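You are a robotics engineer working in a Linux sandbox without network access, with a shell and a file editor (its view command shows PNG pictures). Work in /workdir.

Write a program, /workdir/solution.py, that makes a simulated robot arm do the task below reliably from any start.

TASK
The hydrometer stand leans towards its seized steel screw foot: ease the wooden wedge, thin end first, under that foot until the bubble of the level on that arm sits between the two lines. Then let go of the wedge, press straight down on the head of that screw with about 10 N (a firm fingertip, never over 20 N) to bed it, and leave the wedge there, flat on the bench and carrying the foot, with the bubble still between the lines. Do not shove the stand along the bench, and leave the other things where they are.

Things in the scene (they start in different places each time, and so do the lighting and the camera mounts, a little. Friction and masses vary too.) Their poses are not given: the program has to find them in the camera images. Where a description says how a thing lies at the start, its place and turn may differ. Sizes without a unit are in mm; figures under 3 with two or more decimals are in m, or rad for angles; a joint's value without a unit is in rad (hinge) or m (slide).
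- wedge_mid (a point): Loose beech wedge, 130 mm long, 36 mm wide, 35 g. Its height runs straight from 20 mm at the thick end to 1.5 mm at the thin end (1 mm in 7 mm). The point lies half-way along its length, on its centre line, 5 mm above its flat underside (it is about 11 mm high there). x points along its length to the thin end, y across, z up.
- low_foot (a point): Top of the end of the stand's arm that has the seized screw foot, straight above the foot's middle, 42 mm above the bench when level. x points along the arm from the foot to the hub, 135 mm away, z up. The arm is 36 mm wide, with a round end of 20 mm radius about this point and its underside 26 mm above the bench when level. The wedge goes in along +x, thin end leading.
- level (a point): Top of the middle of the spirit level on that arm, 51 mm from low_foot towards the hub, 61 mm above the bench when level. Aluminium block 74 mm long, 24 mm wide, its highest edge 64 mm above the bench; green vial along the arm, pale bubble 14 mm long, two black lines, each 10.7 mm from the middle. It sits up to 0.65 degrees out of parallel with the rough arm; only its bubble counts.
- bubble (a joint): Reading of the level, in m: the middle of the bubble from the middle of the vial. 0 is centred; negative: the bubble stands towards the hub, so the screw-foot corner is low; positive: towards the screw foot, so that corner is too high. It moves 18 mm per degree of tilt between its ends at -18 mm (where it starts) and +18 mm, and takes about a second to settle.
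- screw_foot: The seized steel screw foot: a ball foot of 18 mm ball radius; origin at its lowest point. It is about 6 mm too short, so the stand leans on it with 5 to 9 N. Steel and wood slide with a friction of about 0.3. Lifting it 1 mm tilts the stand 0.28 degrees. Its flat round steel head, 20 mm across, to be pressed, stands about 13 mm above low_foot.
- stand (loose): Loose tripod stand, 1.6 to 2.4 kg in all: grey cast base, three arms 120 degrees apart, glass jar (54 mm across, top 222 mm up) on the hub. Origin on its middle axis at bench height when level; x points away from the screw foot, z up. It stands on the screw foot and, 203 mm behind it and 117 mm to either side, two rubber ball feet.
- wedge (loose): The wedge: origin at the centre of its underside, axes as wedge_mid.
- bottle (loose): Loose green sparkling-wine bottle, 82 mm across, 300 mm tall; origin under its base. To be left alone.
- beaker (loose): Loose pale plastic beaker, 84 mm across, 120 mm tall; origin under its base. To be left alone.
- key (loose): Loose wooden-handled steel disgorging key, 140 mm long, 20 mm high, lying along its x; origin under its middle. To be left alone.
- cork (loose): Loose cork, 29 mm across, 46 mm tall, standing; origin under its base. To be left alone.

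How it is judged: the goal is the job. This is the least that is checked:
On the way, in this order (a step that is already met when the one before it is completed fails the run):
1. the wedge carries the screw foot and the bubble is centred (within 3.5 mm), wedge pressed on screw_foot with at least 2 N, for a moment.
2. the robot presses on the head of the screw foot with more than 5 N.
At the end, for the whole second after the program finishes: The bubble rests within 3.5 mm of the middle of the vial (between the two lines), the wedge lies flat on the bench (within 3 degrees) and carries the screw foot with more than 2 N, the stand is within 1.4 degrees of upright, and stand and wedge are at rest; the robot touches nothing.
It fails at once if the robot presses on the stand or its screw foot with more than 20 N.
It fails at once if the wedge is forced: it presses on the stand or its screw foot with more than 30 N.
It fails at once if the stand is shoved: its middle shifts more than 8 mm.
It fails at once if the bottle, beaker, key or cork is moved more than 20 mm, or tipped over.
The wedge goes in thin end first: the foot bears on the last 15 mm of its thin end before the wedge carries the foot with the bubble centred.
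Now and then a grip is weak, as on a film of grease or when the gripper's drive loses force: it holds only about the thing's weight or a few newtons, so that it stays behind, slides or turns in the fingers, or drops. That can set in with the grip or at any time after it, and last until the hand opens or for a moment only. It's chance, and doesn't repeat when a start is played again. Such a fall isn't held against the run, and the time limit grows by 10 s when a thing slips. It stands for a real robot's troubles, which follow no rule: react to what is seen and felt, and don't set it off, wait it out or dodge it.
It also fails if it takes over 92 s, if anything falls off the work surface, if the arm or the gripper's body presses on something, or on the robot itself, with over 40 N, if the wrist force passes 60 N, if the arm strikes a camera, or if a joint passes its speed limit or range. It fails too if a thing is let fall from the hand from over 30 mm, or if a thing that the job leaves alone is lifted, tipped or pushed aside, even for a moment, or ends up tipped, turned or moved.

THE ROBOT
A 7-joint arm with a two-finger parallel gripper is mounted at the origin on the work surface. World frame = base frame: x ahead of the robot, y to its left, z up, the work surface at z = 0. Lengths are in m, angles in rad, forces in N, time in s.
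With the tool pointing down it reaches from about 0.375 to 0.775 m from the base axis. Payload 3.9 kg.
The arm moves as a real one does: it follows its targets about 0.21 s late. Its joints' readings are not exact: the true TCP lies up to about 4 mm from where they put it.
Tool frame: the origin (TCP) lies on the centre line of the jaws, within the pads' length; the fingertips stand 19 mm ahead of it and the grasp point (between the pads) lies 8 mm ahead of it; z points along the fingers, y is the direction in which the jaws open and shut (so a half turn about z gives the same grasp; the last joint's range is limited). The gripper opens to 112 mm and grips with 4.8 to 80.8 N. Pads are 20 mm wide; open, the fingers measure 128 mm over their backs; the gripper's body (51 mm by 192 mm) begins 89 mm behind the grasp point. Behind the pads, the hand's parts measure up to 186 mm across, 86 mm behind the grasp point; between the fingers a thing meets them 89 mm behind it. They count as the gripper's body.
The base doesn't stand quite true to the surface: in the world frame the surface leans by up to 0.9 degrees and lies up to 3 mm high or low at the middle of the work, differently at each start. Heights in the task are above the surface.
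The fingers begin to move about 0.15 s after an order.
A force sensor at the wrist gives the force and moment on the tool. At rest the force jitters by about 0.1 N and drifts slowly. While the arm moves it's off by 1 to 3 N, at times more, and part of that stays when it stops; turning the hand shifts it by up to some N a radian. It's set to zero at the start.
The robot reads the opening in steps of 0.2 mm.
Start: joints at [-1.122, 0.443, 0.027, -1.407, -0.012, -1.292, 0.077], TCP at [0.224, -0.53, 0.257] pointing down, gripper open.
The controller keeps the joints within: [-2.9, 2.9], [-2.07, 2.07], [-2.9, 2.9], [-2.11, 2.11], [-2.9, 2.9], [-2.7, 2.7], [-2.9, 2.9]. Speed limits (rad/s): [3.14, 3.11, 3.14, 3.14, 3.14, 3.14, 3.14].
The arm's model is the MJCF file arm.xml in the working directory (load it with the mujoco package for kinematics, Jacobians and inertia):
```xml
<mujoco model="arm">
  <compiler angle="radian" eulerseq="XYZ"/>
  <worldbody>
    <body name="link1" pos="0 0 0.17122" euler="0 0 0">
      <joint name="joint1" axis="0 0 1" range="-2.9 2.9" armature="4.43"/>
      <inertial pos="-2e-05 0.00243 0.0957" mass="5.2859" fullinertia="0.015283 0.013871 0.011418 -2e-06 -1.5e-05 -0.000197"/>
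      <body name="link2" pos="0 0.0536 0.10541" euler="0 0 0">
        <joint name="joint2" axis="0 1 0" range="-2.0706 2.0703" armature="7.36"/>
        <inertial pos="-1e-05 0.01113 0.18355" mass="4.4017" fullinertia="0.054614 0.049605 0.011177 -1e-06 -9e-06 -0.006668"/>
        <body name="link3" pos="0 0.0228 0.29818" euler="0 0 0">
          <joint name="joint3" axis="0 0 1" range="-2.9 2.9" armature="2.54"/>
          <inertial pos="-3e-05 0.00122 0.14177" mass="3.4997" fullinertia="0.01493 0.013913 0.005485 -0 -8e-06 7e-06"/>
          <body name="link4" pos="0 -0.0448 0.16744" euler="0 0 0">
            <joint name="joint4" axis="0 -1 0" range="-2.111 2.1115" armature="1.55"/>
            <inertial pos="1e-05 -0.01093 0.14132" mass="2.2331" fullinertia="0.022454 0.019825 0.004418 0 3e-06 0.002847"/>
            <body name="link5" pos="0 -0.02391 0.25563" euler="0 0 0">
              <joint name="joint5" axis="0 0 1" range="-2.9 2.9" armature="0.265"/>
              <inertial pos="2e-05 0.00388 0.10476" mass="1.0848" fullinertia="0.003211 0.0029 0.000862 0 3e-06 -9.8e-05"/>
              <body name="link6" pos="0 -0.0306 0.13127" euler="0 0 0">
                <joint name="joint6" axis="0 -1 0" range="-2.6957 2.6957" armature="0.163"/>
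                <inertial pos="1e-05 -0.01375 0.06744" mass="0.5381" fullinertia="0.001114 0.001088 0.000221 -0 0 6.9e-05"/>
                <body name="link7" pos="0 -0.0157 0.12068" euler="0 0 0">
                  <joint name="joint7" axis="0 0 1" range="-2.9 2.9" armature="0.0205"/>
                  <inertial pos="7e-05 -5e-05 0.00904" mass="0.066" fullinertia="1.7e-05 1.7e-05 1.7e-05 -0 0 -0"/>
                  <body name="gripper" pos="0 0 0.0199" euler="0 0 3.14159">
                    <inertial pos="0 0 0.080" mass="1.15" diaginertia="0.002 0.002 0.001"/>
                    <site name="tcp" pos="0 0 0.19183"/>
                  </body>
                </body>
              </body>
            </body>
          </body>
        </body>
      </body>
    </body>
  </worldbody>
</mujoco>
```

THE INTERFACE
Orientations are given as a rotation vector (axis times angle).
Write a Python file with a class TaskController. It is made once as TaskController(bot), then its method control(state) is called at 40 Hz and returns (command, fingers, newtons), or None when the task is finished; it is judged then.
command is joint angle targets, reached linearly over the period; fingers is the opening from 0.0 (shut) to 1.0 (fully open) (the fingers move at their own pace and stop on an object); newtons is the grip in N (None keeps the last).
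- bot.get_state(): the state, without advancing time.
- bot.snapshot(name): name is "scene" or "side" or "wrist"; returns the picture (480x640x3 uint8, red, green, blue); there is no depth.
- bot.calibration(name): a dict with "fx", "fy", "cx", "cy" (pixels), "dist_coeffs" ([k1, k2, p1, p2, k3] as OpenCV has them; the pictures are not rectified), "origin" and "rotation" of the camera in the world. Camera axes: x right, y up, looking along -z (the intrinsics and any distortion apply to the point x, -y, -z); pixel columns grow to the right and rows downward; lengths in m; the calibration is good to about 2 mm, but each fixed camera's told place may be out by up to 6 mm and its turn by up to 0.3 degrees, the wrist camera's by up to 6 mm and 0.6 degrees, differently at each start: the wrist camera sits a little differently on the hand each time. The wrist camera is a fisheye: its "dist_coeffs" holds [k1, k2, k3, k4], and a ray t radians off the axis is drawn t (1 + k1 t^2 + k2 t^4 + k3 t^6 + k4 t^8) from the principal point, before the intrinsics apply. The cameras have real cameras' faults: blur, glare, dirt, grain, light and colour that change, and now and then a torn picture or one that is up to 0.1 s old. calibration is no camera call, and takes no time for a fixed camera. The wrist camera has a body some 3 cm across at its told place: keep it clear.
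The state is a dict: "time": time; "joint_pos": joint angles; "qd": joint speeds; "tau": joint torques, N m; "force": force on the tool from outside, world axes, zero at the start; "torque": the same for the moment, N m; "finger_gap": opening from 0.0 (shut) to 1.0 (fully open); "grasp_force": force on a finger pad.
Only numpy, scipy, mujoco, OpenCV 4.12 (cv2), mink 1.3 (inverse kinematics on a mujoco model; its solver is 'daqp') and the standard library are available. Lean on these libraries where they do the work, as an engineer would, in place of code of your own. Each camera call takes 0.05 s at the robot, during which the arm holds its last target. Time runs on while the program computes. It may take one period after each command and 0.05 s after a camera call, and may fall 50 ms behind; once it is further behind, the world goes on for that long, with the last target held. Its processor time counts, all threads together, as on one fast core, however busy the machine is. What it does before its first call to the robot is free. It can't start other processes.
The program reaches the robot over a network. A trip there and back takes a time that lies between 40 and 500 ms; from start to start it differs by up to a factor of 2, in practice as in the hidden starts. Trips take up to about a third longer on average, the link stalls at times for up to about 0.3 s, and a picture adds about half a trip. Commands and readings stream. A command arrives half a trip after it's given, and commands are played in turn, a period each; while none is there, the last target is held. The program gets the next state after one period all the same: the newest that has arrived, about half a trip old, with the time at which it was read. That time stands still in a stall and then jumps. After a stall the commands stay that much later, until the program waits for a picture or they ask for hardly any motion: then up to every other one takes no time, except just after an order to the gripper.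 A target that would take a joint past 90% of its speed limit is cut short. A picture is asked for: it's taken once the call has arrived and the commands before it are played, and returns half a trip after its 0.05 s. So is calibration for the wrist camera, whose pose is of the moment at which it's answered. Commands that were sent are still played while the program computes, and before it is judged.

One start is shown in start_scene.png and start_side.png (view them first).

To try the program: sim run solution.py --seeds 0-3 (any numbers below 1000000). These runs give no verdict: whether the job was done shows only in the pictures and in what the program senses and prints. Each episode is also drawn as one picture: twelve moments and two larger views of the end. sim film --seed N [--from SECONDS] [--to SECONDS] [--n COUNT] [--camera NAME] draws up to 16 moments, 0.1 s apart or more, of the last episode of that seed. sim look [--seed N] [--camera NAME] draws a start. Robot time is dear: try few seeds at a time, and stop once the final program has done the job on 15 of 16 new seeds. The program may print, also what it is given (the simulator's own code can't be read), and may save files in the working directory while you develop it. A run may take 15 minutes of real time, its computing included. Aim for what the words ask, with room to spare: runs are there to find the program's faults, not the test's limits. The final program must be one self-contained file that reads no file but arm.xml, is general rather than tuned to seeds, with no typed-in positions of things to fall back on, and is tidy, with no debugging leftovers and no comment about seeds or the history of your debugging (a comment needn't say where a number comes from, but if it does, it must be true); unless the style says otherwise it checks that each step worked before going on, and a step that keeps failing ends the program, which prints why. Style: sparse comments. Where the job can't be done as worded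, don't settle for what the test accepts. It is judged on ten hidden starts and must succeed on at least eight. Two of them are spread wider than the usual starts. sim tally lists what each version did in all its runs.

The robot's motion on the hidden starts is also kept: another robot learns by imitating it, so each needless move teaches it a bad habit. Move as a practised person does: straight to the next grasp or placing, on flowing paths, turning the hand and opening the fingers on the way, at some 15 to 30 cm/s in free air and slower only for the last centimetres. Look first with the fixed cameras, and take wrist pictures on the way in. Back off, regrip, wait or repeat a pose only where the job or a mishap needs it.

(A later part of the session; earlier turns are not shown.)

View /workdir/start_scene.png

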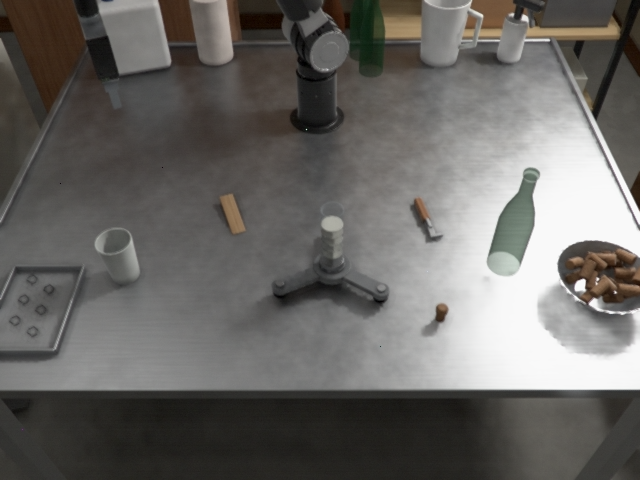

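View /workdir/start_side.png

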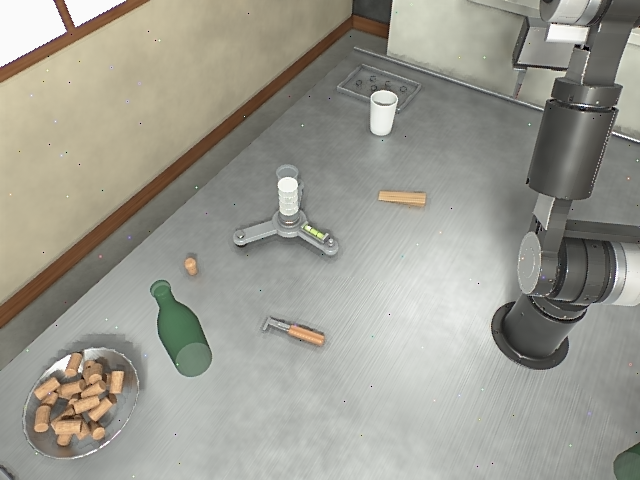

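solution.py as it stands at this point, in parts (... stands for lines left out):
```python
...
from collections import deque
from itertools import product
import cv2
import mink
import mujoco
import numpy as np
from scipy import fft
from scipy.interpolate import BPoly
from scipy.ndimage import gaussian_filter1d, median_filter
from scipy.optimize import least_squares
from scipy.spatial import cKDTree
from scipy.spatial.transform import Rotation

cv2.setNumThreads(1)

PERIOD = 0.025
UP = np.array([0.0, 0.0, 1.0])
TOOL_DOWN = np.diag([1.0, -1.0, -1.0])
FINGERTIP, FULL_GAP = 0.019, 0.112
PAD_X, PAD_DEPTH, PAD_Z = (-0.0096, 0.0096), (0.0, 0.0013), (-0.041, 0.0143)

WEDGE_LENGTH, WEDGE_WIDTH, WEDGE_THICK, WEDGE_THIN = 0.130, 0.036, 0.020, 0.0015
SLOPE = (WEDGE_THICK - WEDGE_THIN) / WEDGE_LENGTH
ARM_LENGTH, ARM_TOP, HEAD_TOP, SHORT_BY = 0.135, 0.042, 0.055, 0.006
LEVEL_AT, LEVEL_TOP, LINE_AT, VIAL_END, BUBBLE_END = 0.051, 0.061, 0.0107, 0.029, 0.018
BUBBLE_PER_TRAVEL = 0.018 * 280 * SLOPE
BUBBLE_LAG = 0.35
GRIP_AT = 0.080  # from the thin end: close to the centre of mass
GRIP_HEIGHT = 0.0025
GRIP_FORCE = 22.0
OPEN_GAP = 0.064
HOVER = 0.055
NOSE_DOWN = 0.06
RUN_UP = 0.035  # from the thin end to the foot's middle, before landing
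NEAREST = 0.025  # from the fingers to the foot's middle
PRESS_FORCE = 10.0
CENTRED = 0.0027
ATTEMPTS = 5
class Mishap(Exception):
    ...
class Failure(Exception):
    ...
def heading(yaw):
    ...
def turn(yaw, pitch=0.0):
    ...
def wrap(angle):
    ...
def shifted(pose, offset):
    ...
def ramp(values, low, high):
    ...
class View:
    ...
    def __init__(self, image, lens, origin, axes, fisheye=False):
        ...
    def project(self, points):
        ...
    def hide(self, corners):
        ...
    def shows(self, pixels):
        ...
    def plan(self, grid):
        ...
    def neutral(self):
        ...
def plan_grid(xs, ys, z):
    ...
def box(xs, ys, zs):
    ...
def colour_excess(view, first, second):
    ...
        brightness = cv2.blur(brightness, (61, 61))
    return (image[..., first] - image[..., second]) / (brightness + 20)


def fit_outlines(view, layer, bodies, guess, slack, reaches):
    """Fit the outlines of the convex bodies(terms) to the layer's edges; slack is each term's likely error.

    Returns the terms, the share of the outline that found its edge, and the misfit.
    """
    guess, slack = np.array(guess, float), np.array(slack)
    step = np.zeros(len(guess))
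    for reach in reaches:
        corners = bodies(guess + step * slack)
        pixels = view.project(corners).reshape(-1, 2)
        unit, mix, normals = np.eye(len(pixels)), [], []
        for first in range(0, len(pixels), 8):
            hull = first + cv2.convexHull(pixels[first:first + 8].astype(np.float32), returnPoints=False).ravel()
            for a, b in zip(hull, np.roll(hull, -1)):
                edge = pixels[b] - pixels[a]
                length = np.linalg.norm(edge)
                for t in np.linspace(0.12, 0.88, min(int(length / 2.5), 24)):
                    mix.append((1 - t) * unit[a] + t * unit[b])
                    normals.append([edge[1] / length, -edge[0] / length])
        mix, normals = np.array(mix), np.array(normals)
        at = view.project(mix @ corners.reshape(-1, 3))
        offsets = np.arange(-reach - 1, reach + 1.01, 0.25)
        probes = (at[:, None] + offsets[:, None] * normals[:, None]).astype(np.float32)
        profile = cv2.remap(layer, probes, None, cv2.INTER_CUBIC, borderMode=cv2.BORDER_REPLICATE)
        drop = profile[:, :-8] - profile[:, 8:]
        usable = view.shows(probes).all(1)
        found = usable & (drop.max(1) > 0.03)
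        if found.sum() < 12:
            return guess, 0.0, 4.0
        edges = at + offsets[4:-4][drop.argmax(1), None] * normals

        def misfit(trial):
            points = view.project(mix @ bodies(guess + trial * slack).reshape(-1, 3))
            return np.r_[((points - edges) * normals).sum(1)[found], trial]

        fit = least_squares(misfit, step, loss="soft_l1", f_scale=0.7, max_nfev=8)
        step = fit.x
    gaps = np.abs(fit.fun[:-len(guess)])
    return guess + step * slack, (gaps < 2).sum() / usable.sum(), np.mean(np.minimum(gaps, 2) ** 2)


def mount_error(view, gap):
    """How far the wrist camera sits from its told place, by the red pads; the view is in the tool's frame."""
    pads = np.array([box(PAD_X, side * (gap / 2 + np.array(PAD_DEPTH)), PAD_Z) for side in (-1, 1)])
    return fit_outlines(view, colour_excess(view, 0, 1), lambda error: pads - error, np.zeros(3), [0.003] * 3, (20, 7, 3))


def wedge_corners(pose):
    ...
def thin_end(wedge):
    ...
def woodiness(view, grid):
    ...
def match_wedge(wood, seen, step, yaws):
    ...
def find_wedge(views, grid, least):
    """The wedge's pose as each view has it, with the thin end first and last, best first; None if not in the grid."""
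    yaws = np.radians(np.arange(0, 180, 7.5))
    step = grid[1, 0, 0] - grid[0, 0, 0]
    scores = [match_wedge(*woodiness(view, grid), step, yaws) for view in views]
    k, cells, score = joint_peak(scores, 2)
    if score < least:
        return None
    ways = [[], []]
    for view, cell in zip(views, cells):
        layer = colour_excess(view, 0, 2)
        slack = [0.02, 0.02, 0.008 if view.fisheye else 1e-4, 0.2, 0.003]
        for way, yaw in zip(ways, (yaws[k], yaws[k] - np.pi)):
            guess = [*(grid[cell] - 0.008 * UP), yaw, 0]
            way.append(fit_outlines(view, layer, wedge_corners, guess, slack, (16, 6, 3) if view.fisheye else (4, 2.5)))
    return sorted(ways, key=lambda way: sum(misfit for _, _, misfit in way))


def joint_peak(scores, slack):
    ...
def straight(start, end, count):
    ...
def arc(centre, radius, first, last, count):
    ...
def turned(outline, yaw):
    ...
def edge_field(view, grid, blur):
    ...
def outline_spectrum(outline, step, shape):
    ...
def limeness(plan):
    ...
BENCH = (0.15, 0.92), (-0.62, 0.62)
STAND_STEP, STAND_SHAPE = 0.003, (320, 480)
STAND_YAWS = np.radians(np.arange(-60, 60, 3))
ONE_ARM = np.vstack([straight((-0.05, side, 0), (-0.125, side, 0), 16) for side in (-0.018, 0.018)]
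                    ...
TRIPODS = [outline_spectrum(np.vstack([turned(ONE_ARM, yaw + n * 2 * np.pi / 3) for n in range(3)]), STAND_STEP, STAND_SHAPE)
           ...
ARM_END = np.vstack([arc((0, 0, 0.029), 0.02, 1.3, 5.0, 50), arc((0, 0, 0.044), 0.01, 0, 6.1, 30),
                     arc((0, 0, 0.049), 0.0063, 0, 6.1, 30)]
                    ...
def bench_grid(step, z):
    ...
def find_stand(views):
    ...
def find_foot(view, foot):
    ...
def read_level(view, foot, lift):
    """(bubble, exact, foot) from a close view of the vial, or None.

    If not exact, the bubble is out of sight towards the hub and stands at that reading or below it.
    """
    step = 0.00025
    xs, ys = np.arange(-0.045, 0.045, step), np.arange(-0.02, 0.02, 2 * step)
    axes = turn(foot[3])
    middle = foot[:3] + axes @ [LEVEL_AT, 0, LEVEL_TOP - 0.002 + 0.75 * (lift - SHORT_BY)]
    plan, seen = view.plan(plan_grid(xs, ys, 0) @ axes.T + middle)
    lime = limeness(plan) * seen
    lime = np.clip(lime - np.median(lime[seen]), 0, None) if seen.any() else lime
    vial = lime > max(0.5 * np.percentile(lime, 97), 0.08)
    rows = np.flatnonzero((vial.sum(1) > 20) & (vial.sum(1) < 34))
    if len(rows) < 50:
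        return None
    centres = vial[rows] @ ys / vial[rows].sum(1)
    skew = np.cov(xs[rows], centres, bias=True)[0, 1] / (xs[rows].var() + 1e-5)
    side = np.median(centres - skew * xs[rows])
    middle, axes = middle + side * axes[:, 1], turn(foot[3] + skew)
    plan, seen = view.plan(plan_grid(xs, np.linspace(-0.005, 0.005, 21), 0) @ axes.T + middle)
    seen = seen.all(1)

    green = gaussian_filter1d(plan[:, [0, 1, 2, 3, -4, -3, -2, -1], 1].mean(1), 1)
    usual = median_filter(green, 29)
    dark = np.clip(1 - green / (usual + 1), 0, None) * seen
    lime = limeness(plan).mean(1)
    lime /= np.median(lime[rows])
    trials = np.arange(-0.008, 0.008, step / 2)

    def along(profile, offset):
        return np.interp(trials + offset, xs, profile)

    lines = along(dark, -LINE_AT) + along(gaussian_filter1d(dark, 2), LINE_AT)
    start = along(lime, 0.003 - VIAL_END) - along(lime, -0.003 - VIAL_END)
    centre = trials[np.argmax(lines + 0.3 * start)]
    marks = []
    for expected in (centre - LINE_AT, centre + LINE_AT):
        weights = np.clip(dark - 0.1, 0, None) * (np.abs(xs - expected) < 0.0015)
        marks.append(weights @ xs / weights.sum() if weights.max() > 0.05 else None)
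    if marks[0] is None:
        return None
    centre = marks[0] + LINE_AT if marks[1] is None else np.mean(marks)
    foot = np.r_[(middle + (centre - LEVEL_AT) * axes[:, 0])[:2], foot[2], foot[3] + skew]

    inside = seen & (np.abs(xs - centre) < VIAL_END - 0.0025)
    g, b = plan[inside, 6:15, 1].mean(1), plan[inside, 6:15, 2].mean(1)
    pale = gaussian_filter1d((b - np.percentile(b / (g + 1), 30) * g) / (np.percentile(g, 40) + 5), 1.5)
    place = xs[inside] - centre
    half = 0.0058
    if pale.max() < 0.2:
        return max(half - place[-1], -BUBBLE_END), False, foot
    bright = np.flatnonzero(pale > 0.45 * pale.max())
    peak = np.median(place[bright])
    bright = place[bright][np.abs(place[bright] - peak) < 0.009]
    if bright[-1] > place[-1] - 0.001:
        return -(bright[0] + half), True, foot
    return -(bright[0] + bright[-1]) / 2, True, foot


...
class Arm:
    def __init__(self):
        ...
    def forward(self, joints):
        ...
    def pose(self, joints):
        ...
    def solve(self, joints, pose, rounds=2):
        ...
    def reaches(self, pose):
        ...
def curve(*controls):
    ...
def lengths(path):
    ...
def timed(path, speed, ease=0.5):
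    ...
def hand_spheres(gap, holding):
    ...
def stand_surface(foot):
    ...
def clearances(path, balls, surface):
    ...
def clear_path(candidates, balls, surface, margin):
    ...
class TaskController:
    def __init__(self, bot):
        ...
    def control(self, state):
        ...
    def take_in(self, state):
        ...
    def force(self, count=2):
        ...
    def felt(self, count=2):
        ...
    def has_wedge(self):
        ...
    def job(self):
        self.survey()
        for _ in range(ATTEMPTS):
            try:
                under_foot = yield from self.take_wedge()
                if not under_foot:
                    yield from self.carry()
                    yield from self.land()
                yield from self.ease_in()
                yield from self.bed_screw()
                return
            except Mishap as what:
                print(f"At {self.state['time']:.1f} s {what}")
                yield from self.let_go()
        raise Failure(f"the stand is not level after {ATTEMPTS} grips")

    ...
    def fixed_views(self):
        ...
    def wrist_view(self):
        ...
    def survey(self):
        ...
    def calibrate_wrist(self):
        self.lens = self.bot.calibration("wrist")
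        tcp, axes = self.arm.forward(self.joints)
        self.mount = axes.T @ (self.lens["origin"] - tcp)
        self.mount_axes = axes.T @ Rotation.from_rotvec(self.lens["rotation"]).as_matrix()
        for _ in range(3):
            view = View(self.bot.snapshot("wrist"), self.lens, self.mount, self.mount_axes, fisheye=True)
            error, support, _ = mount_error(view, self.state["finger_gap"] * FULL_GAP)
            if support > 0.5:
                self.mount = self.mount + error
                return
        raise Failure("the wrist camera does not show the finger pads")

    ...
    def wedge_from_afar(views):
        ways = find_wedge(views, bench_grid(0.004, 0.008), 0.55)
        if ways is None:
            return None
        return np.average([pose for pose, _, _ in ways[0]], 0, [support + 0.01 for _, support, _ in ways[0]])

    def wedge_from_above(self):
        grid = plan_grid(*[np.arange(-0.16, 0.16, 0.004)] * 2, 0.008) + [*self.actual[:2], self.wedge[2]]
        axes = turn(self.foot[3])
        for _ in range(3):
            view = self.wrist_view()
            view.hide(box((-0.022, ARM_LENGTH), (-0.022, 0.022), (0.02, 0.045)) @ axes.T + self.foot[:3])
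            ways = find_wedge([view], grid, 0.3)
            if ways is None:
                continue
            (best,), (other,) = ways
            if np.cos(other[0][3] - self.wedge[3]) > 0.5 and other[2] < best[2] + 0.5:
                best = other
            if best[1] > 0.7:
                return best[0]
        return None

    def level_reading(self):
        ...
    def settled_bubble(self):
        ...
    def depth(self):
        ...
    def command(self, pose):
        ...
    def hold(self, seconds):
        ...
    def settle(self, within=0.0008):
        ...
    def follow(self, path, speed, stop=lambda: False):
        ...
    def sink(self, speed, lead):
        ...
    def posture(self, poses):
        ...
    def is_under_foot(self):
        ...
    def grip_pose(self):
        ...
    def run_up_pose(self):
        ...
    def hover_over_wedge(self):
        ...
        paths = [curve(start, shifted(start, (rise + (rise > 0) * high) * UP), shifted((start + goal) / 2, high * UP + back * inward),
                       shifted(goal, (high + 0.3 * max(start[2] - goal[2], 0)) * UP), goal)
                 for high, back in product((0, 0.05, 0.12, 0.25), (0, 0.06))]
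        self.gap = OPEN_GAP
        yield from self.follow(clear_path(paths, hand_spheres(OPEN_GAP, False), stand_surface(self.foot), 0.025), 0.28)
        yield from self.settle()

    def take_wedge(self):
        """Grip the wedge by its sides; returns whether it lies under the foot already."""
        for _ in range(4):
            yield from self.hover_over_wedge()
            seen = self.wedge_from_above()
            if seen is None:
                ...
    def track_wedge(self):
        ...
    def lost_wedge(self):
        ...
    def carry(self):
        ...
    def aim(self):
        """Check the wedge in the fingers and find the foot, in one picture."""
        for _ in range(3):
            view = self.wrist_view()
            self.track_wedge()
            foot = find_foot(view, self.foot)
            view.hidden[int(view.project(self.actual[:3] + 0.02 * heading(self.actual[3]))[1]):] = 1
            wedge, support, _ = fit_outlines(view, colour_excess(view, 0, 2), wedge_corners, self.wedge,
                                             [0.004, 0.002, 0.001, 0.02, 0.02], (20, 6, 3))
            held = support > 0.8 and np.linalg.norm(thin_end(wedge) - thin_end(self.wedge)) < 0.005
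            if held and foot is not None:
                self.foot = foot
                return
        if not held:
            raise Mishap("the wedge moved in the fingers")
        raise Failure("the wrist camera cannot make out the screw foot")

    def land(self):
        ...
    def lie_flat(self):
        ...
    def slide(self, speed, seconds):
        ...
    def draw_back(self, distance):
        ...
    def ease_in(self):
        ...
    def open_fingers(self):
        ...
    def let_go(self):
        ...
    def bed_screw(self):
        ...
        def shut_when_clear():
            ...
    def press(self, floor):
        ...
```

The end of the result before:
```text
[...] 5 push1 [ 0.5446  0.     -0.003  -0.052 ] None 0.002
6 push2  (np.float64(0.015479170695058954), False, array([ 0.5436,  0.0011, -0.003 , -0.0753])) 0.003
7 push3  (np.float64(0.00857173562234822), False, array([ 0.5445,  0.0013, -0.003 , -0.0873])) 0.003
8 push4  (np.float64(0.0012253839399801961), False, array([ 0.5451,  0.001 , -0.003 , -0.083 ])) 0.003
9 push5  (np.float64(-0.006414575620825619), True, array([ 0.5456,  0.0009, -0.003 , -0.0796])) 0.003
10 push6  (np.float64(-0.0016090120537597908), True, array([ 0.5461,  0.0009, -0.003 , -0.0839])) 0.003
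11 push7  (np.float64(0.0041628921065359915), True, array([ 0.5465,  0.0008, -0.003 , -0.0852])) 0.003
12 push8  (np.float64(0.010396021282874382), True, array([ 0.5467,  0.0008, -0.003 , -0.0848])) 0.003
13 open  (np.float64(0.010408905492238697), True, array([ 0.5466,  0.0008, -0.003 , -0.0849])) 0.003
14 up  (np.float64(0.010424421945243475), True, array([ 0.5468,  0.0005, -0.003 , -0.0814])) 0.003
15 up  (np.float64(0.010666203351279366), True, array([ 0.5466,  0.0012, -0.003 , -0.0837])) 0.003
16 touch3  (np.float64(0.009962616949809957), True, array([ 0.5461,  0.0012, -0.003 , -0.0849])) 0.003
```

```bash
cd /workdir; cat > t3.py <<'E'
import pickle,glob,time
from solution import *
import solution as S
np.set_printoptions(precision=2,suppress=True,linewidth=150)
D=[pickle.load(open(f,'rb')) for f in sorted(glob.glob('data/p*.pk'))]
def V(d,n): c=d[n+'_c']; return View(d[n],c,c['origin'],Rotation.from_rotvec(c['rotation']).as_matrix(),n=='wrist')
A=Arm();o=[];o2=[]
for d in D:
    vs=[V(d,'scene'),V(d,'side')]
    ways=find_wedge(vs,bench_grid(.004,.008),.55);print([(np.cos(w[0][0][3]).round(1).item(),np.round([x[1:] for x in w],2).tolist()) for w in ways])
    for v,f in zip(vs,ways[0]):
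        px=v.project(wedge_corners(f[0]));c=px.mean(0).astype(int)-36
        l=colour_excess(v,0,2)[c[1]:c[1]+72,c[0]:c[0]+72];a=cv2.cvtColor(cv2.resize((l/l.max()*255).clip(0,255).astype('u1'),None,fx=3,fy=3),8)
        cv2.polylines(a,[cv2.convexHull(((px-c)*3+1).astype('i4'))],True,(255,0,0));o2.append(a)
    v=V(d,'wrist');p,M=A.forward(d['st']['joint_pos']);v.origin=M.T@(v.origin-p);v.axes=M.T@v.axes
    e=mount_error(v,.112)[0];l=colour_excess(v,0,1)
    for s in(-1,1):
        px=v.project(box(PAD_X,s*(.056+np.array(PAD_DEPTH)),PAD_Z)-e);c=px.mean(0).astype(int)-[36,55]
        r=l[c[1]:c[1]+110,c[0]:c[0]+72];a=cv2.cvtColor(cv2.resize((r/r.max()*255).clip(0,255).astype('u1'),None,fx=3,fy=3),8)
        cv2.polylines(a,[cv2.convexHull(((px-c)*3+1).astype('i4'))],True,(255,0,0));o.append(a)
cv2.imwrite('pics/o.png',np.vstack([np.hstack(x[i:i+8]) for x in(o2,o) for i in range(0,24,8)])[...,::-1])
E
python t3.py
```

View /workdir/pics/o.png

```text
[(0.9, [[1.0, 0.62], [1.0, 1.08]]), (-0.9, [[0.77, 1.73], [0.75, 1.88]])]
[(0.8, [[1.0, 0.25], [1.0, 0.46]]), (-0.8, [[0.76, 1.86], [0.85, 1.39]])]
[(1.0, [[1.0, 0.36], [1.0, 0.2]]), (-1.0, [[0.76, 1.51], [0.93, 1.09]])]
[(1.0, [[1.0, 0.94], [0.69, 2.52]]), (-1.0, [[0.76, 1.78], [0.79, 1.78]])]
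[(-1.0, [[0.88, 1.36], [0.83, 1.32]]), (1.0, [[1.0, 0.75], [0.9, 1.97]])]
[(0.8, [[1.0, 0.22], [0.98, 1.31]]), (-0.8, [[0.78, 1.47], [0.83, 1.82]])]
[(-1.0, [[0.74, 1.7], [0.69, 0.69]]), (1.0, [[1.0, 0.82], [0.72, 2.53]])]
[(0.9, [[1.0, 0.71], [1.0, 0.89]]), (-0.9, [[0.75, 1.78], [0.92, 1.31]])]
[(0.9, [[1.0, 1.06], [1.0, 0.51]]), (-0.9, [[0.74, 1.93], [0.83, 1.6]])]
[(1.0, [[1.0, 0.35], [1.0, 0.43]]), (-1.0, [[0.86, 1.38], [0.88, 1.39]])]
[(0.7, [[1.0, 0.16], [1.0, 0.32]]), (-0.7, [[0.81, 1.81], [0.86, 1.57]])]
[(-1.0, [[0.84, 1.6], [0.77, 1.53]]), (1.0, [[1.0, 0.96], [0.66, 2.62]])]
```

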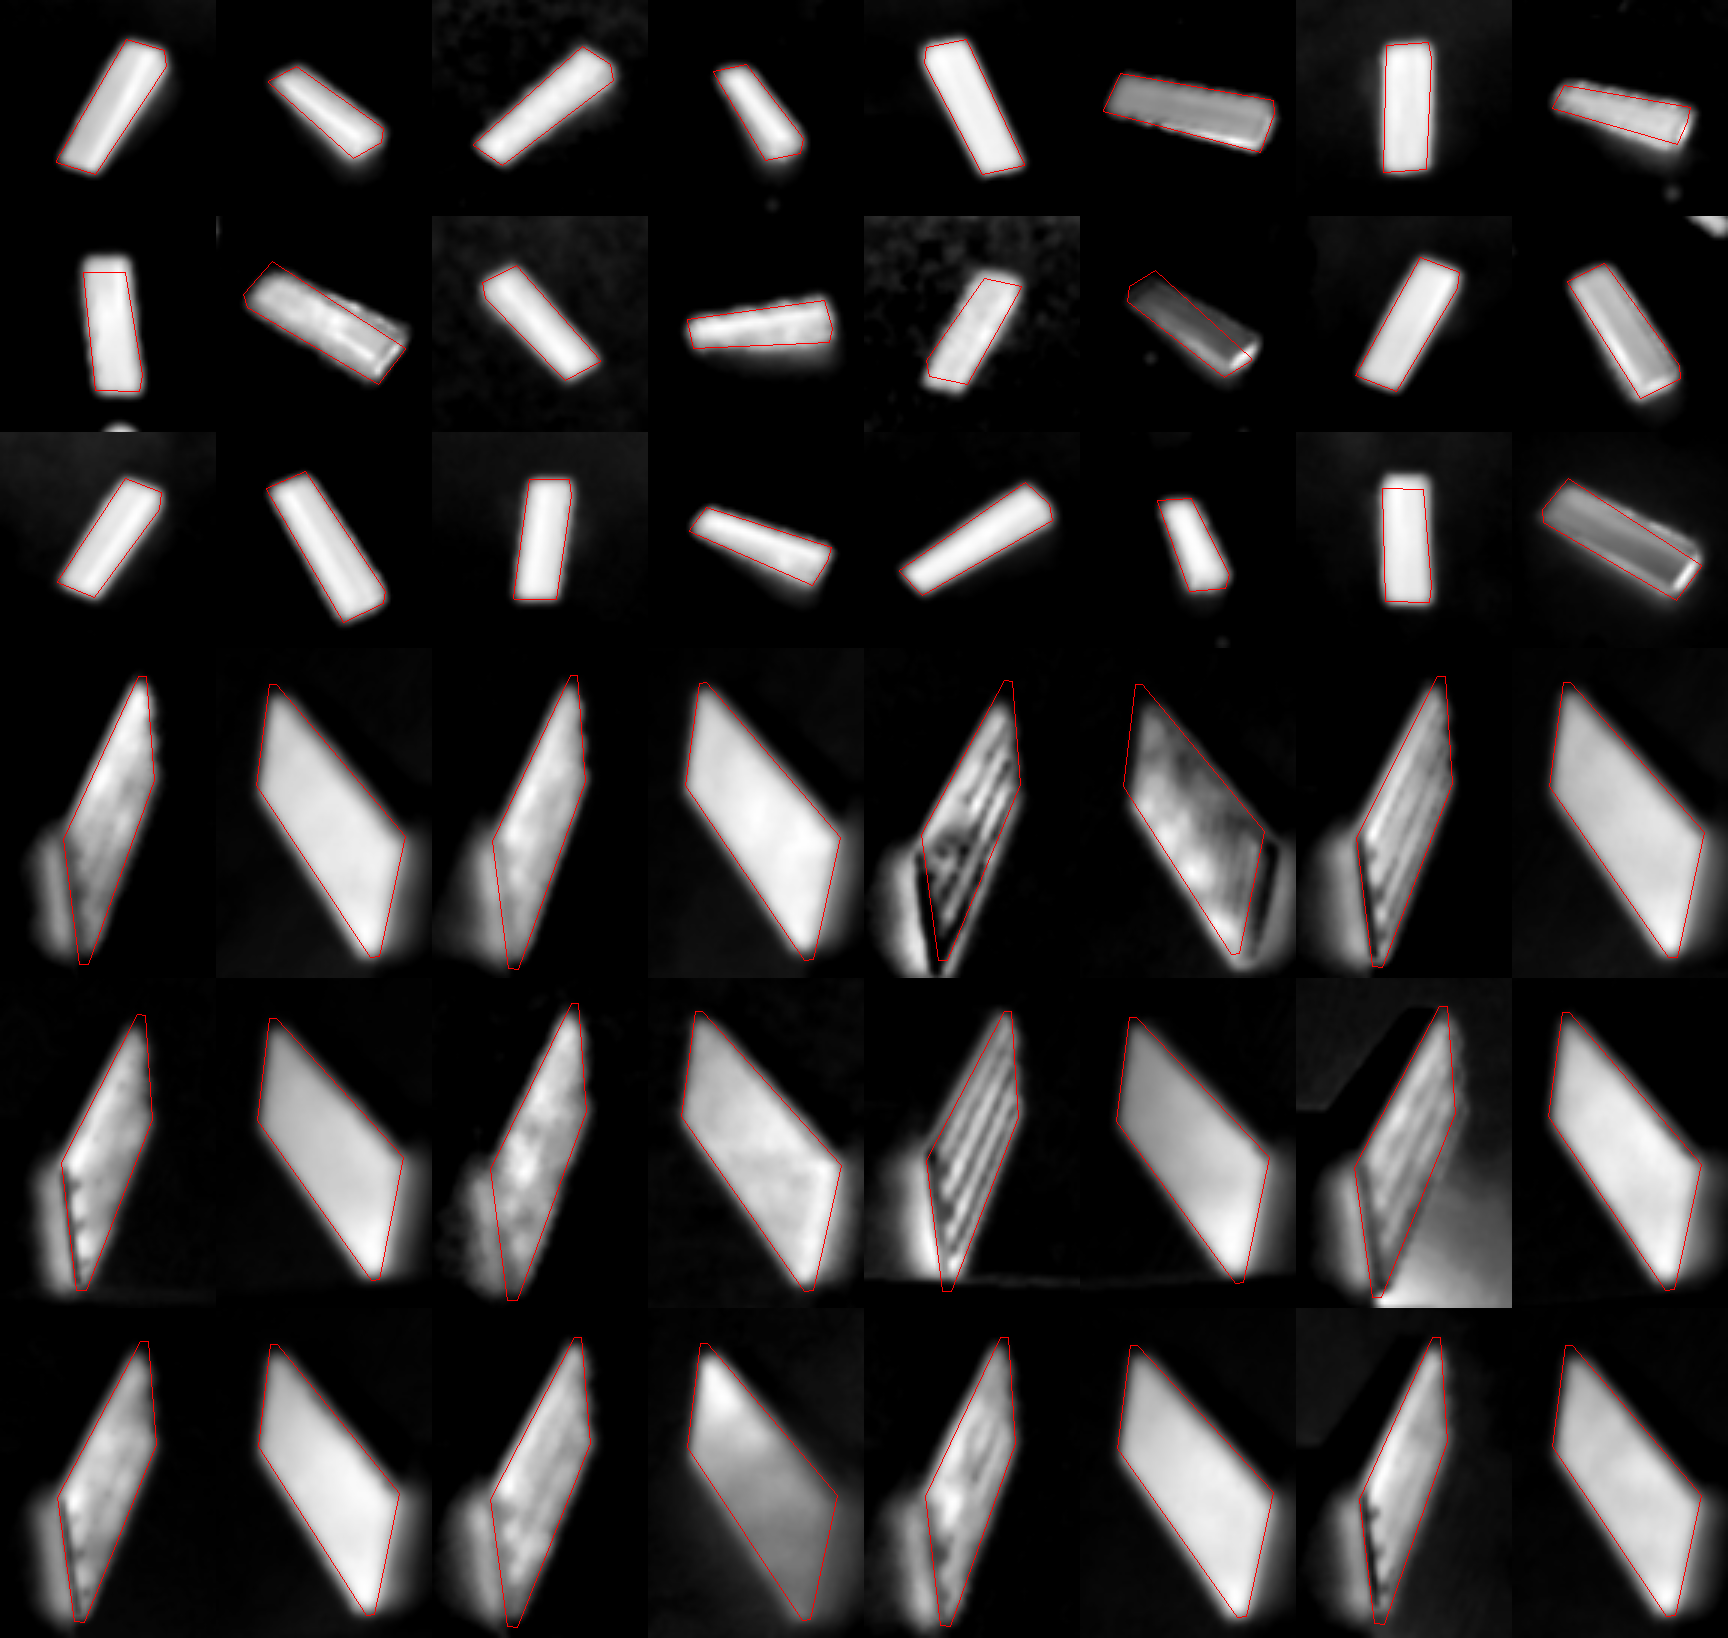

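```bash
cd /workdir; python - <<'E'
s=open('solution.py').read()
s=s.replace('''            way.append(fit_outlines(view, layer, wedge_corners, guess, slack, (16, 6, 3) if view.fisheye else (4, 2.5)))
    return sorted(ways, key=lambda way: sum(misfit for _, _, misfit in way))
''','''            pose, support = fit_outlines(view, layer, wedge_corners, guess, slack, (16, 6, 3) if view.fisheye else (4, 2.5))
            way.append((pose, support, unlikeness(view, layer, wedge_corners(pose))))
    return ways


def unlikeness(view, layer, corners):
    """How little a body's silhouette correlates with the layer: 0 is a perfect match."""
    hull = cv2.convexHull(np.rint(view.project(corners) * 16).astype(np.int32))
    shape = cv2.fillConvexPoly(np.zeros(layer.shape, np.uint8), hull, 255, cv2.LINE_AA, 4)
    near = (cv2.dilate(shape, np.ones((11, 11), np.uint8)) > 0) & (view.hidden == 0)
    inside = layer[near & (shape > 200)]
    if len(inside) < 20:
        return 1.0
    return 1 - np.corrcoef(cv2.GaussianBlur(shape, (0, 0), 1)[near], np.clip(layer[near], 0, max(np.median(inside), 0.02)))[0, 1]
''')
s=s.replace("return guess, 0.0, 4.0","return guess, 0.0").replace("(gaps < 2).sum() / usable.sum(), np.mean(np.minimum(gaps, 2) ** 2)","(gaps < 2).sum() / usable.sum()")
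s=s.replace("Returns the terms, the share of the outline that found its edge, and the misfit.","Returns the terms and the share of the outline that found its edge.")
s=s.replace("error, support, _ = mount","error, support = mount").replace("wedge, support, _ = fit_outlines","wedge, support = fit_outlines")
s=s.replace("return max(half - place[-1], -BUBBLE_END), False, foot","return max(0.002 - half - place[-1], -BUBBLE_END), False, foot")
open('solution.py','w').write(s)
E
cat > t3.py <<'E'
import pickle,glob,time
from solution import *
np.set_printoptions(precision=2,suppress=True,linewidth=150)
D=[pickle.load(open(f,'rb')) for f in sorted(glob.glob('data/p*.pk'))]
def V(d,n): c=d[n+'_c']; return View(d[n],c,c['origin'],Rotation.from_rotvec(c['rotation']).as_matrix(),n=='wrist')
A=Arm();o=[];W=[]
for d in D:
    vs=[V(d,'scene'),V(d,'side')]
    ways=find_wedge(vs,bench_grid(.004,.008),.55);ways.sort(key=lambda w:-np.cos(w[0][0][3]));print([np.round([x[2] for x in w],3).tolist() for w in ways])
    v=V(d,'wrist');p,M=A.forward(d['st']['joint_pos']);v.origin=M.T@(v.origin-p);v.axes=M.T@v.axes
    e=mount_error(v,.112)[0];g=cv2.GaussianBlur(v.image[...,1],(0,0),.7);l=-g/(cv2.blur(g,(41,41))+10)
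    for s in(-1,1): v.hide(box((-.02,.02),(s*.056,s*.066),(-.038,-.06))-e)
    def pads(t): return np.array([box((-t[3+4*k],t[3+4*k]),s*(.056+np.array([t[4+4*k],t[5+4*k]])),(-.041,t[6+4*k]))-t[:3] for k,s in enumerate((-1,1))])
    W.append((v,l,e,pads))
sh=np.array([.0096,0,.0013,.0143]*2)
for it in range(8):
    T=np.array([fit_outlines(v,l,pads,np.r_[e,sh],[.01]*3+[.0005,.00001,.0005,.0005]*2,(3,2))[0] for v,l,e,pads in W]);sh=np.median(T[:,3:],0)
print(sh*1e3,T[:,3:].std(0)*1e3)
for v,l,e,pads in W:
    t,sup=fit_outlines(v,l,lambda t:pads(np.r_[t,sh]),e,[.01]*3,(3,2));print(e*1e3,t*1e3,sup)
    for px in v.project(pads(np.r_[t,sh])):
        c=px.mean(0).astype(int)-[36,55]
        r=l[c[1]:c[1]+110,c[0]:c[0]+72];a=cv2.cvtColor(cv2.resize((-r*150).clip(0,255).astype('u1'),None,fx=3,fy=3),8)
        cv2.polylines(a,[cv2.convexHull(((px-c)*3+1).round().astype('i4'))],True,(255,0,0));o.append(a)
cv2.imwrite('pics/o.png',np.vstack([np.hstack(o[i:i+8]) for i in range(0,24,8)])[...,::-1])
E
python t3.py
```

View /workdir/pics/o.png

```text
[[0.018, 0.026], [0.081, 0.089]]
[[0.012, 0.02], [0.082, 0.089]]
[[0.007, 0.021], [0.074, 0.074]]
[[0.017, 0.086], [0.078, 0.137]]
[[0.009, 0.029], [0.074, 0.115]]
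[[0.01, 0.045], [0.07, 0.135]]
[[0.019, 0.118], [0.079, 0.214]]
[[0.011, 0.044], [0.064, 0.079]]
[[0.015, 0.012], [0.093, 0.065]]
[[0.013, 0.021], [0.055, 0.089]]
[[0.013, 0.019], [0.082, 0.092]]
[[0.016, 0.123], [0.072, 0.153]]
[ 9.   -0.    2.56 14.14  9.28 -0.    2.87 14.42] [0.09 0.   0.16 0.5  0.19 0.   0.23 0.49]
[ 3.22 -1.35 -2.92] [ 3.91 -1.45 -1.86] 0.9911504424778761
[ 1.67 -1.83  0.27] [ 2.52 -2.    0.04] 1.0
[ 0.38  3.82 -5.78] [ 1.89  3.46 -0.83] 1.0
[-1.51 -0.52 -0.33] [-0.82 -0.53  0.82] 1.0
[-2.52 -0.64 -7.75] [-1.69 -0.67 -6.23] 1.0
[-1.14 -2.07  2.57] [-0.31 -2.16  2.63] 1.0
[-4.91 -1.74 -4.62] [-4.61 -1.7  -3.88] 1.0
[-1.26  1.53  0.3 ] [-0.38  0.87  0.12] 1.0
[ 1.87  3.4  -5.42] [ 2.75  3.36 -4.85] 1.0
[ 0.05  1.61 -0.98] [1.04 1.54 0.06] 0.9912280701754386
[-1.43 -3.06 -1.64] [-0.74 -3.08 -0.1 ] 1.0
[ 3.29 -2.27 -4.01] [ 4.19 -2.47 -2.6 ] 0.990990990990991
```

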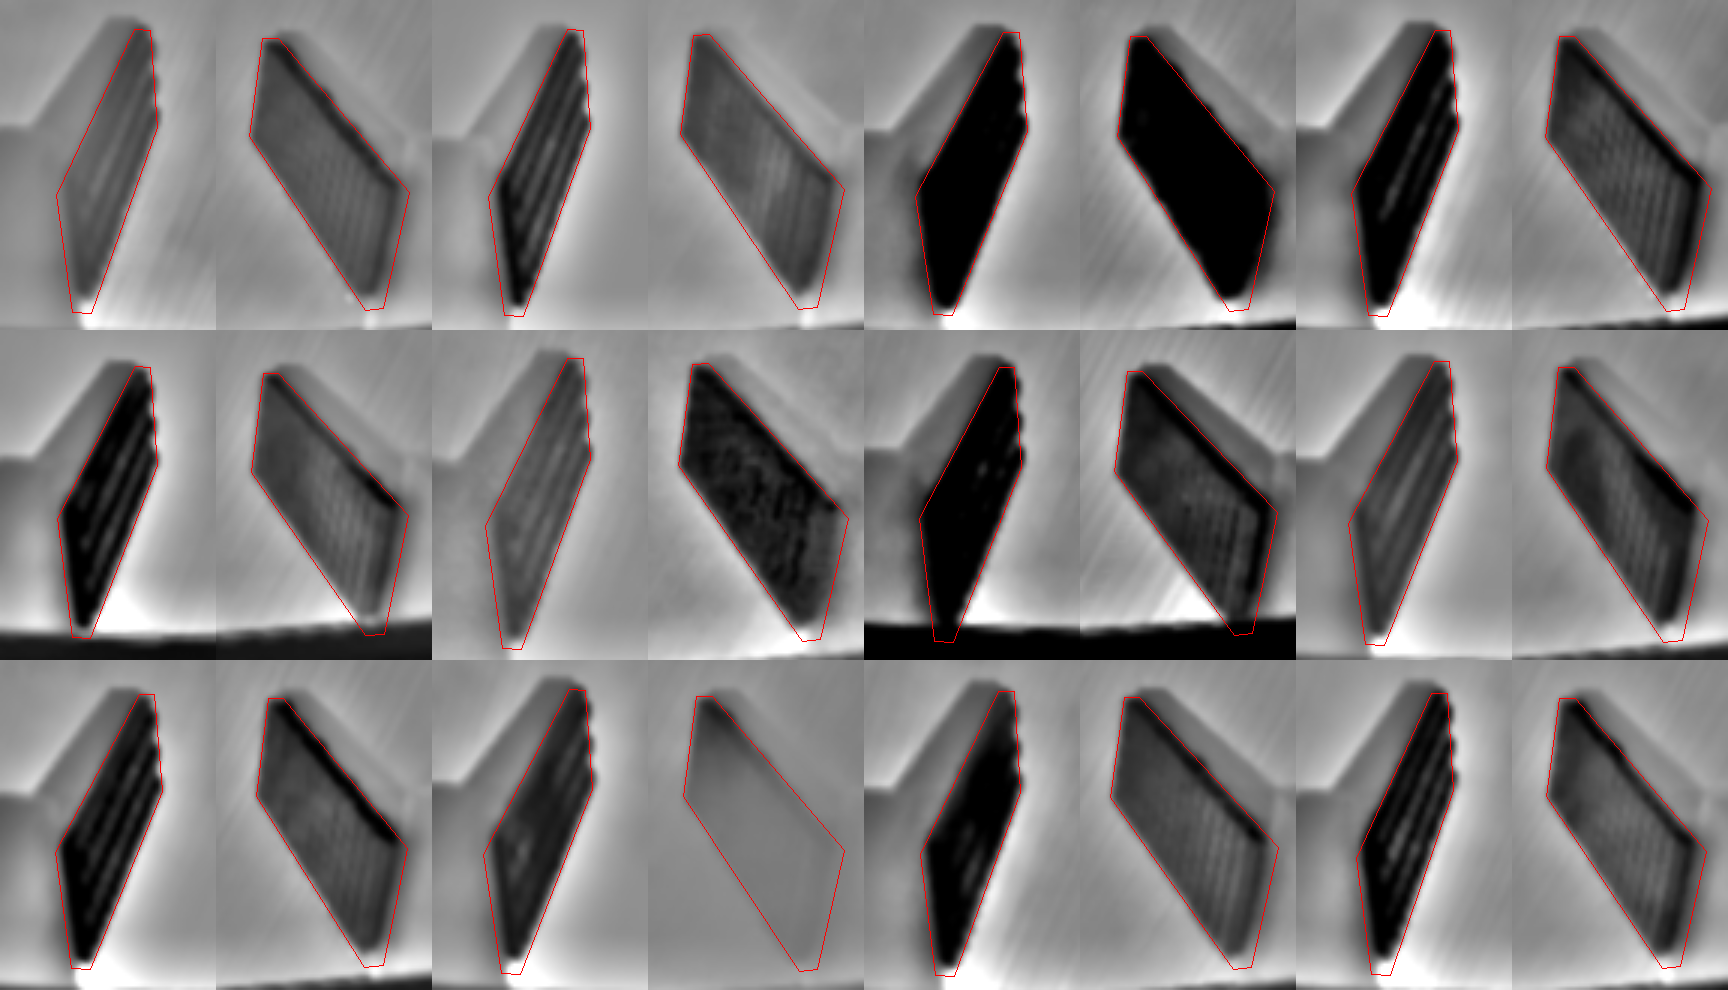

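```bash
cd /workdir; python - <<'E'
s=open('solution.py').read()
s=s.replace("(-0.0096, 0.0096), (0.0, 0.0013)","(-0.0092, 0.0092), (0.0, 0.0027)")
s=s.replace('''    return fit_outlines(view, colour_excess(view, 0, 1), lambda error: pads - error, np.zeros(3), [0.003] * 3, (20, 7, 3))
''','''    rough, _ = fit_outlines(view, colour_excess(view, 0, 1), lambda error: pads - error, np.zeros(3), [0.003] * 3, (20, 7))
    for side in (-1, 1):
        view.hide(box((-0.02, 0.02), (side * gap / 2, side * (gap / 2 + 0.01)), (-0.038, -0.06)) - rough)
    green = cv2.GaussianBlur(view.image[..., 1], (0, 0), 0.7)
    darkness = -green / (cv2.blur(green, (41, 41)) + 10)
    return fit_outlines(view, darkness, lambda error: pads - error, rough, [0.01] * 3, (4, 3, 2))
''')
s=s.replace('''    """The wedge's pose as each view has it, with the thin end first and last, best first; None if not in the grid."""''','''    """For both ways round, each view's (pose, support, unlikeness) of the wedge; None if it is not in the grid."""''')
s=s.replace('''        return np.average([pose for pose, _, _ in ways[0]], 0, [support + 0.01 for _, support, _ in ways[0]])''','''        fits = min(ways, key=lambda way: sum(np.log(unlike + 0.01) for _, _, unlike in way))
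        return np.average([pose for pose, _, _ in fits], 0, [1 / (unlike + 0.01) for _, _, unlike in fits])''')
s=s.replace('''            (best,), (other,) = ways
            if np.cos(other[0][3] - self.wedge[3]) > 0.5 and other[2] < best[2] + 0.5:
                best = other
            if best[1] > 0.7:
                return best[0]
''','''            fits = [fit for way in ways for fit in way]
            pose, support, _ = min(fits, key=lambda fit: fit[2] - 0.03 * np.cos(fit[0][3] - self.wedge[3]))
            if support > 0.75:
                return pose
''')
open('solution.py','w').write(s)
E
cat > touch_tail.py <<'E'

_B2=TaskController
class TaskController(_B2):
    def settle(s,within=0.0008):
        yield from super().settle(within)
        if within==0.002 and s._last=='take_wedge':
            yield from s.hold(.3);p=s.pose.copy();f=s.force(4)
            while s.force()[2]-f[2]<1.5 and s.pose[2]>p[2]-.012: s.command(shifted(s.pose,s.sink(.003,.0007)*UP));yield
            print('CLEARANCE',round((p[2]-s.actual[2])*1e3,2),'F0',(f-s.free_force).round(1))
            yield from s.follow(curve(s.pose,shifted(p,.008*UP),p),.02);yield from s.hold(.6)
E
cat solution.py dbg_tail.py touch_tail.py > dbg.py; sim run dbg.py --seeds 0-3
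```

```text
seed 0: stopped at 49.94 s: the program stopped with an error, or used up its computing time (49.94 s, 0.46 s of it while the program computed)
  peaks (forces smoothed over 0.04 s; joint_speed as a share of its limit): {'wrist_N': 12.99, 'joint_speed': 0.19}
  printed:
    Traceback (most recent call last):
      File "/workdir/dbg.py", line 1006, in control
        r=super().control(st)
      File "/workdir/dbg.py", line 522, in control
        next(self.steps)
        ~~~~^^^^^^^^^^^^
      File "/workdir/dbg.py", line 553, in job
        yield from self.ease_in()
      File "/workdir/dbg.py", line 884, in ease_in
        reading = self.level_reading()
      File "/workdir/dbg.py", line 1017, in level_reading
        r=super().level_reading();s._r=getattr(s,'_r','')+(f' {s.depth()*1e3:.1f}:'+('x' if r is None else f'{"" if r[1] else "<"}{r[0]*1e3:.1f}'));return r
      File "/workdir/dbg.py", line 633, in level_reading
        reading = read_level(self.wrist_view(), self.foot, max(lift, 0))
                             ~~~~~~~~~~~~~~~^^
      File "/workdir/dbg.py", line 571, in wrist_view
        image = self.bot.snapshot("wrist")
      File "/workdir/dbg.py", line 997, in snapshot
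        c._w(('pic',c._tag(),n,im,{k:getattr(c,k,None) for k in('foot','wedge','mount','mount_axes')},s.b.get_state()));return im
        ~~~~^^^^^^^^^^^^^^^^^^^^^^^^^^^^^^^^^^^^^^^^^^^^^^^^^^^^^^^^^^^^^^^^^^^^^^^^^^^^^^^^^^^^^^^^^^^^^^^^^^^^^^^^^^^
      File "/workdir/dbg.py", line 1003, in _w
        def _w(s,r): _pk.dump(r,s._f)
                     ~~~~~~~~^^^^^^^^
    OSError: [Errno 27] File too large
    /workdir/runs/r1799220924270280654.pk
    CLEARANCE 6.17 F0 [-0.1  0.2 -0. ]
    aim shift [ 12.  -11.4   0.    0. ] foot [ 0.531 -0.036  0.001 -0.209] posture [ 0.06 -0.2 ]
    bench 1.1 -> 4.1
seed 1: stopped at 54.27 s: the program stopped with an error, or used up its computing time (54.27 s, 0.4 s of it while the program computed)
  peaks (forces smoothed over 0.04 s; joint_speed as a share of its limit): {'wrist_N': 13.34, 'joint_speed': 0.29}
  printed:
    Traceback (most recent call last):
      File "/workdir/dbg.py", line 1006, in control
        r=super().control(st)
      File "/workdir/dbg.py", line 522, in control
        next(self.steps)
        ~~~~^^^^^^^^^^^^
      File "/workdir/dbg.py", line 553, in job
        yield from self.ease_in()
      File "/workdir/dbg.py", line 884, in ease_in
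        reading = self.level_reading()
      File "/workdir/dbg.py", line 1017, in level_reading
        r=super().level_reading();s._r=getattr(s,'_r','')+(f' {s.depth()*1e3:.1f}:'+('x' if r is None else f'{"" if r[1] else "<"}{r[0]*1e3:.1f}'));return r
      File "/workdir/dbg.py", line 633, in level_reading
        reading = read_level(self.wrist_view(), self.foot, max(lift, 0))
                             ~~~~~~~~~~~~~~~^^
      File "/workdir/dbg.py", line 571, in wrist_view
        image = self.bot.snapshot("wrist")
      File "/workdir/dbg.py", line 997, in snapshot
        c._w(('pic',c._tag(),n,im,{k:getattr(c,k,None) for k in('foot','wedge','mount','mount_axes')},s.b.get_state()));return im
        ~~~~^^^^^^^^^^^^^^^^^^^^^^^^^^^^^^^^^^^^^^^^^^^^^^^^^^^^^^^^^^^^^^^^^^^^^^^^^^^^^^^^^^^^^^^^^^^^^^^^^^^^^^^^^^^
      File "/workdir/dbg.py", line 1003, in _w
        def _w(s,r): _pk.dump(r,s._f)
                     ~~~~~~~~^^^^^^^^
    OSError: [Errno 27] File too large
    /workdir/runs/r1799220924288050727.pk
    CLEARANCE 5.9 F0 [ 0.2  0.  -0.1]
    aim shift [-1.2 -9.   0.   0. ] foot [0.465 0.028 0.001 0.367] posture [ 0.06 -0.8 ]
    bench 0.6 -> 3.8
seed 2: stopped at 48.63 s: the program stopped with an error, or used up its computing time (48.63 s, 0.44 s of it while the program computed)
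  peaks (forces smoothed over 0.04 s; joint_speed as a share of its limit): {'wrist_N': 11.28, 'joint_speed': 0.16}
  printed:
    Traceback (most recent call last):
      File "/workdir/dbg.py", line 1006, in control
        r=super().control(st)
      File "/workdir/dbg.py", line 522, in control
        next(self.steps)
        ~~~~^^^^^^^^^^^^
      File "/workdir/dbg.py", line 553, in job
        yield from self.ease_in()
      File "/workdir/dbg.py", line 884, in ease_in
        reading = self.level_reading()
      File "/workdir/dbg.py", line 1017, in level_reading
        r=super().level_reading();s._r=getattr(s,'_r','')+(f' {s.depth()*1e3:.1f}:'+('x' if r is None else f'{"" if r[1] else "<"}{r[0]*1e3:.1f}'));return r
      File "/workdir/dbg.py", line 633, in level_reading
        reading = read_level(self.wrist_view(), self.foot, max(lift, 0))
                             ~~~~~~~~~~~~~~~^^
      File "/workdir/dbg.py", line 571, in wrist_view
        image = self.bot.snapshot("wrist")
      File "/workdir/dbg.py", line 997, in snapshot
        c._w(('pic',c._tag(),n,im,{k:getattr(c,k,None) for k in('foot','wedge','mount','mount_axes')},s.b.get_state()));return im
        ~~~~^^^^^^^^^^^^^^^^^^^^^^^^^^^^^^^^^^^^^^^^^^^^^^^^^^^^^^^^^^^^^^^^^^^^^^^^^^^^^^^^^^^^^^^^^^^^^^^^^^^^^^^^^^^
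      File "/workdir/dbg.py", line 1003, in _w
        def _w(s,r): _pk.dump(r,s._f)
                     ~~~~~~~~^^^^^^^^
    OSError: [Errno 27] File too large
    /workdir/runs/r1799220924297006963.pk
    CLEARANCE 5.32 F0 [-0.   0.  -0.2]
    aim shift [-3.6 -4.2  0.   0. ] foot [ 0.549  0.001 -0.003 -0.052] posture [0.06 0.  ]
    bench -2.6 -> -0.1
seed 3: stopped at 51.36 s: the program stopped with an error, or used up its computing time (51.36 s, 0.41 s of it while the program computed)
  peaks (forces smoothed over 0.04 s; joint_speed as a share of its limit): {'wrist_N': 12.38, 'joint_speed': 0.16}
  printed:
    Traceback (most recent call last):
      File "/workdir/dbg.py", line 1006, in control
        r=super().control(st)
      File "/workdir/dbg.py", line 522, in control
        next(self.steps)
        ~~~~^^^^^^^^^^^^
      File "/workdir/dbg.py", line 553, in job
        yield from self.ease_in()
      File "/workdir/dbg.py", line 884, in ease_in
        reading = self.level_reading()
      File "/workdir/dbg.py", line 1017, in level_reading
        r=super().level_reading();s._r=getattr(s,'_r','')+(f' {s.depth()*1e3:.1f}:'+('x' if r is None else f'{"" if r[1] else "<"}{r[0]*1e3:.1f}'));return r
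      File "/workdir/dbg.py", line 633, in level_reading
        reading = read_level(self.wrist_view(), self.foot, max(lift, 0))
                             ~~~~~~~~~~~~~~~^^
      File "/workdir/dbg.py", line 571, in wrist_view
        image = self.bot.snapshot("wrist")
      File "/workdir/dbg.py", line 997, in snapshot
        c._w(('pic',c._tag(),n,im,{k:getattr(c,k,None) for k in('foot','wedge','mount','mount_axes')},s.b.get_state()));return im
        ~~~~^^^^^^^^^^^^^^^^^^^^^^^^^^^^^^^^^^^^^^^^^^^^^^^^^^^^^^^^^^^^^^^^^^^^^^^^^^^^^^^^^^^^^^^^^^^^^^^^^^^^^^^^^^^
      File "/workdir/dbg.py", line 1003, in _w
        def _w(s,r): _pk.dump(r,s._f)
                     ~~~~~~~~^^^^^^^^
    OSError: [Errno 27] File too large
    /workdir/runs/r1799220924304353189.pk
    CLEARANCE 5.7 F0 [0.1 0.1 0. ]
    aim shift [ 0.  -1.8  0.   0. ] foot [ 0.584 -0.037 -0.004  0.314] posture [0.06 0.  ]
    bench -4.3 -> -3.0
seed 0 drawn, picture: /workdir/pics/film_18_0.png
seed 1 drawn, picture: /workdir/pics/film_18_1.png
seed 2 drawn, picture: /workdir/pics/film_18_2.png
seed 3 drawn, picture: /workdir/pics/film_18_3.png
4 run
```

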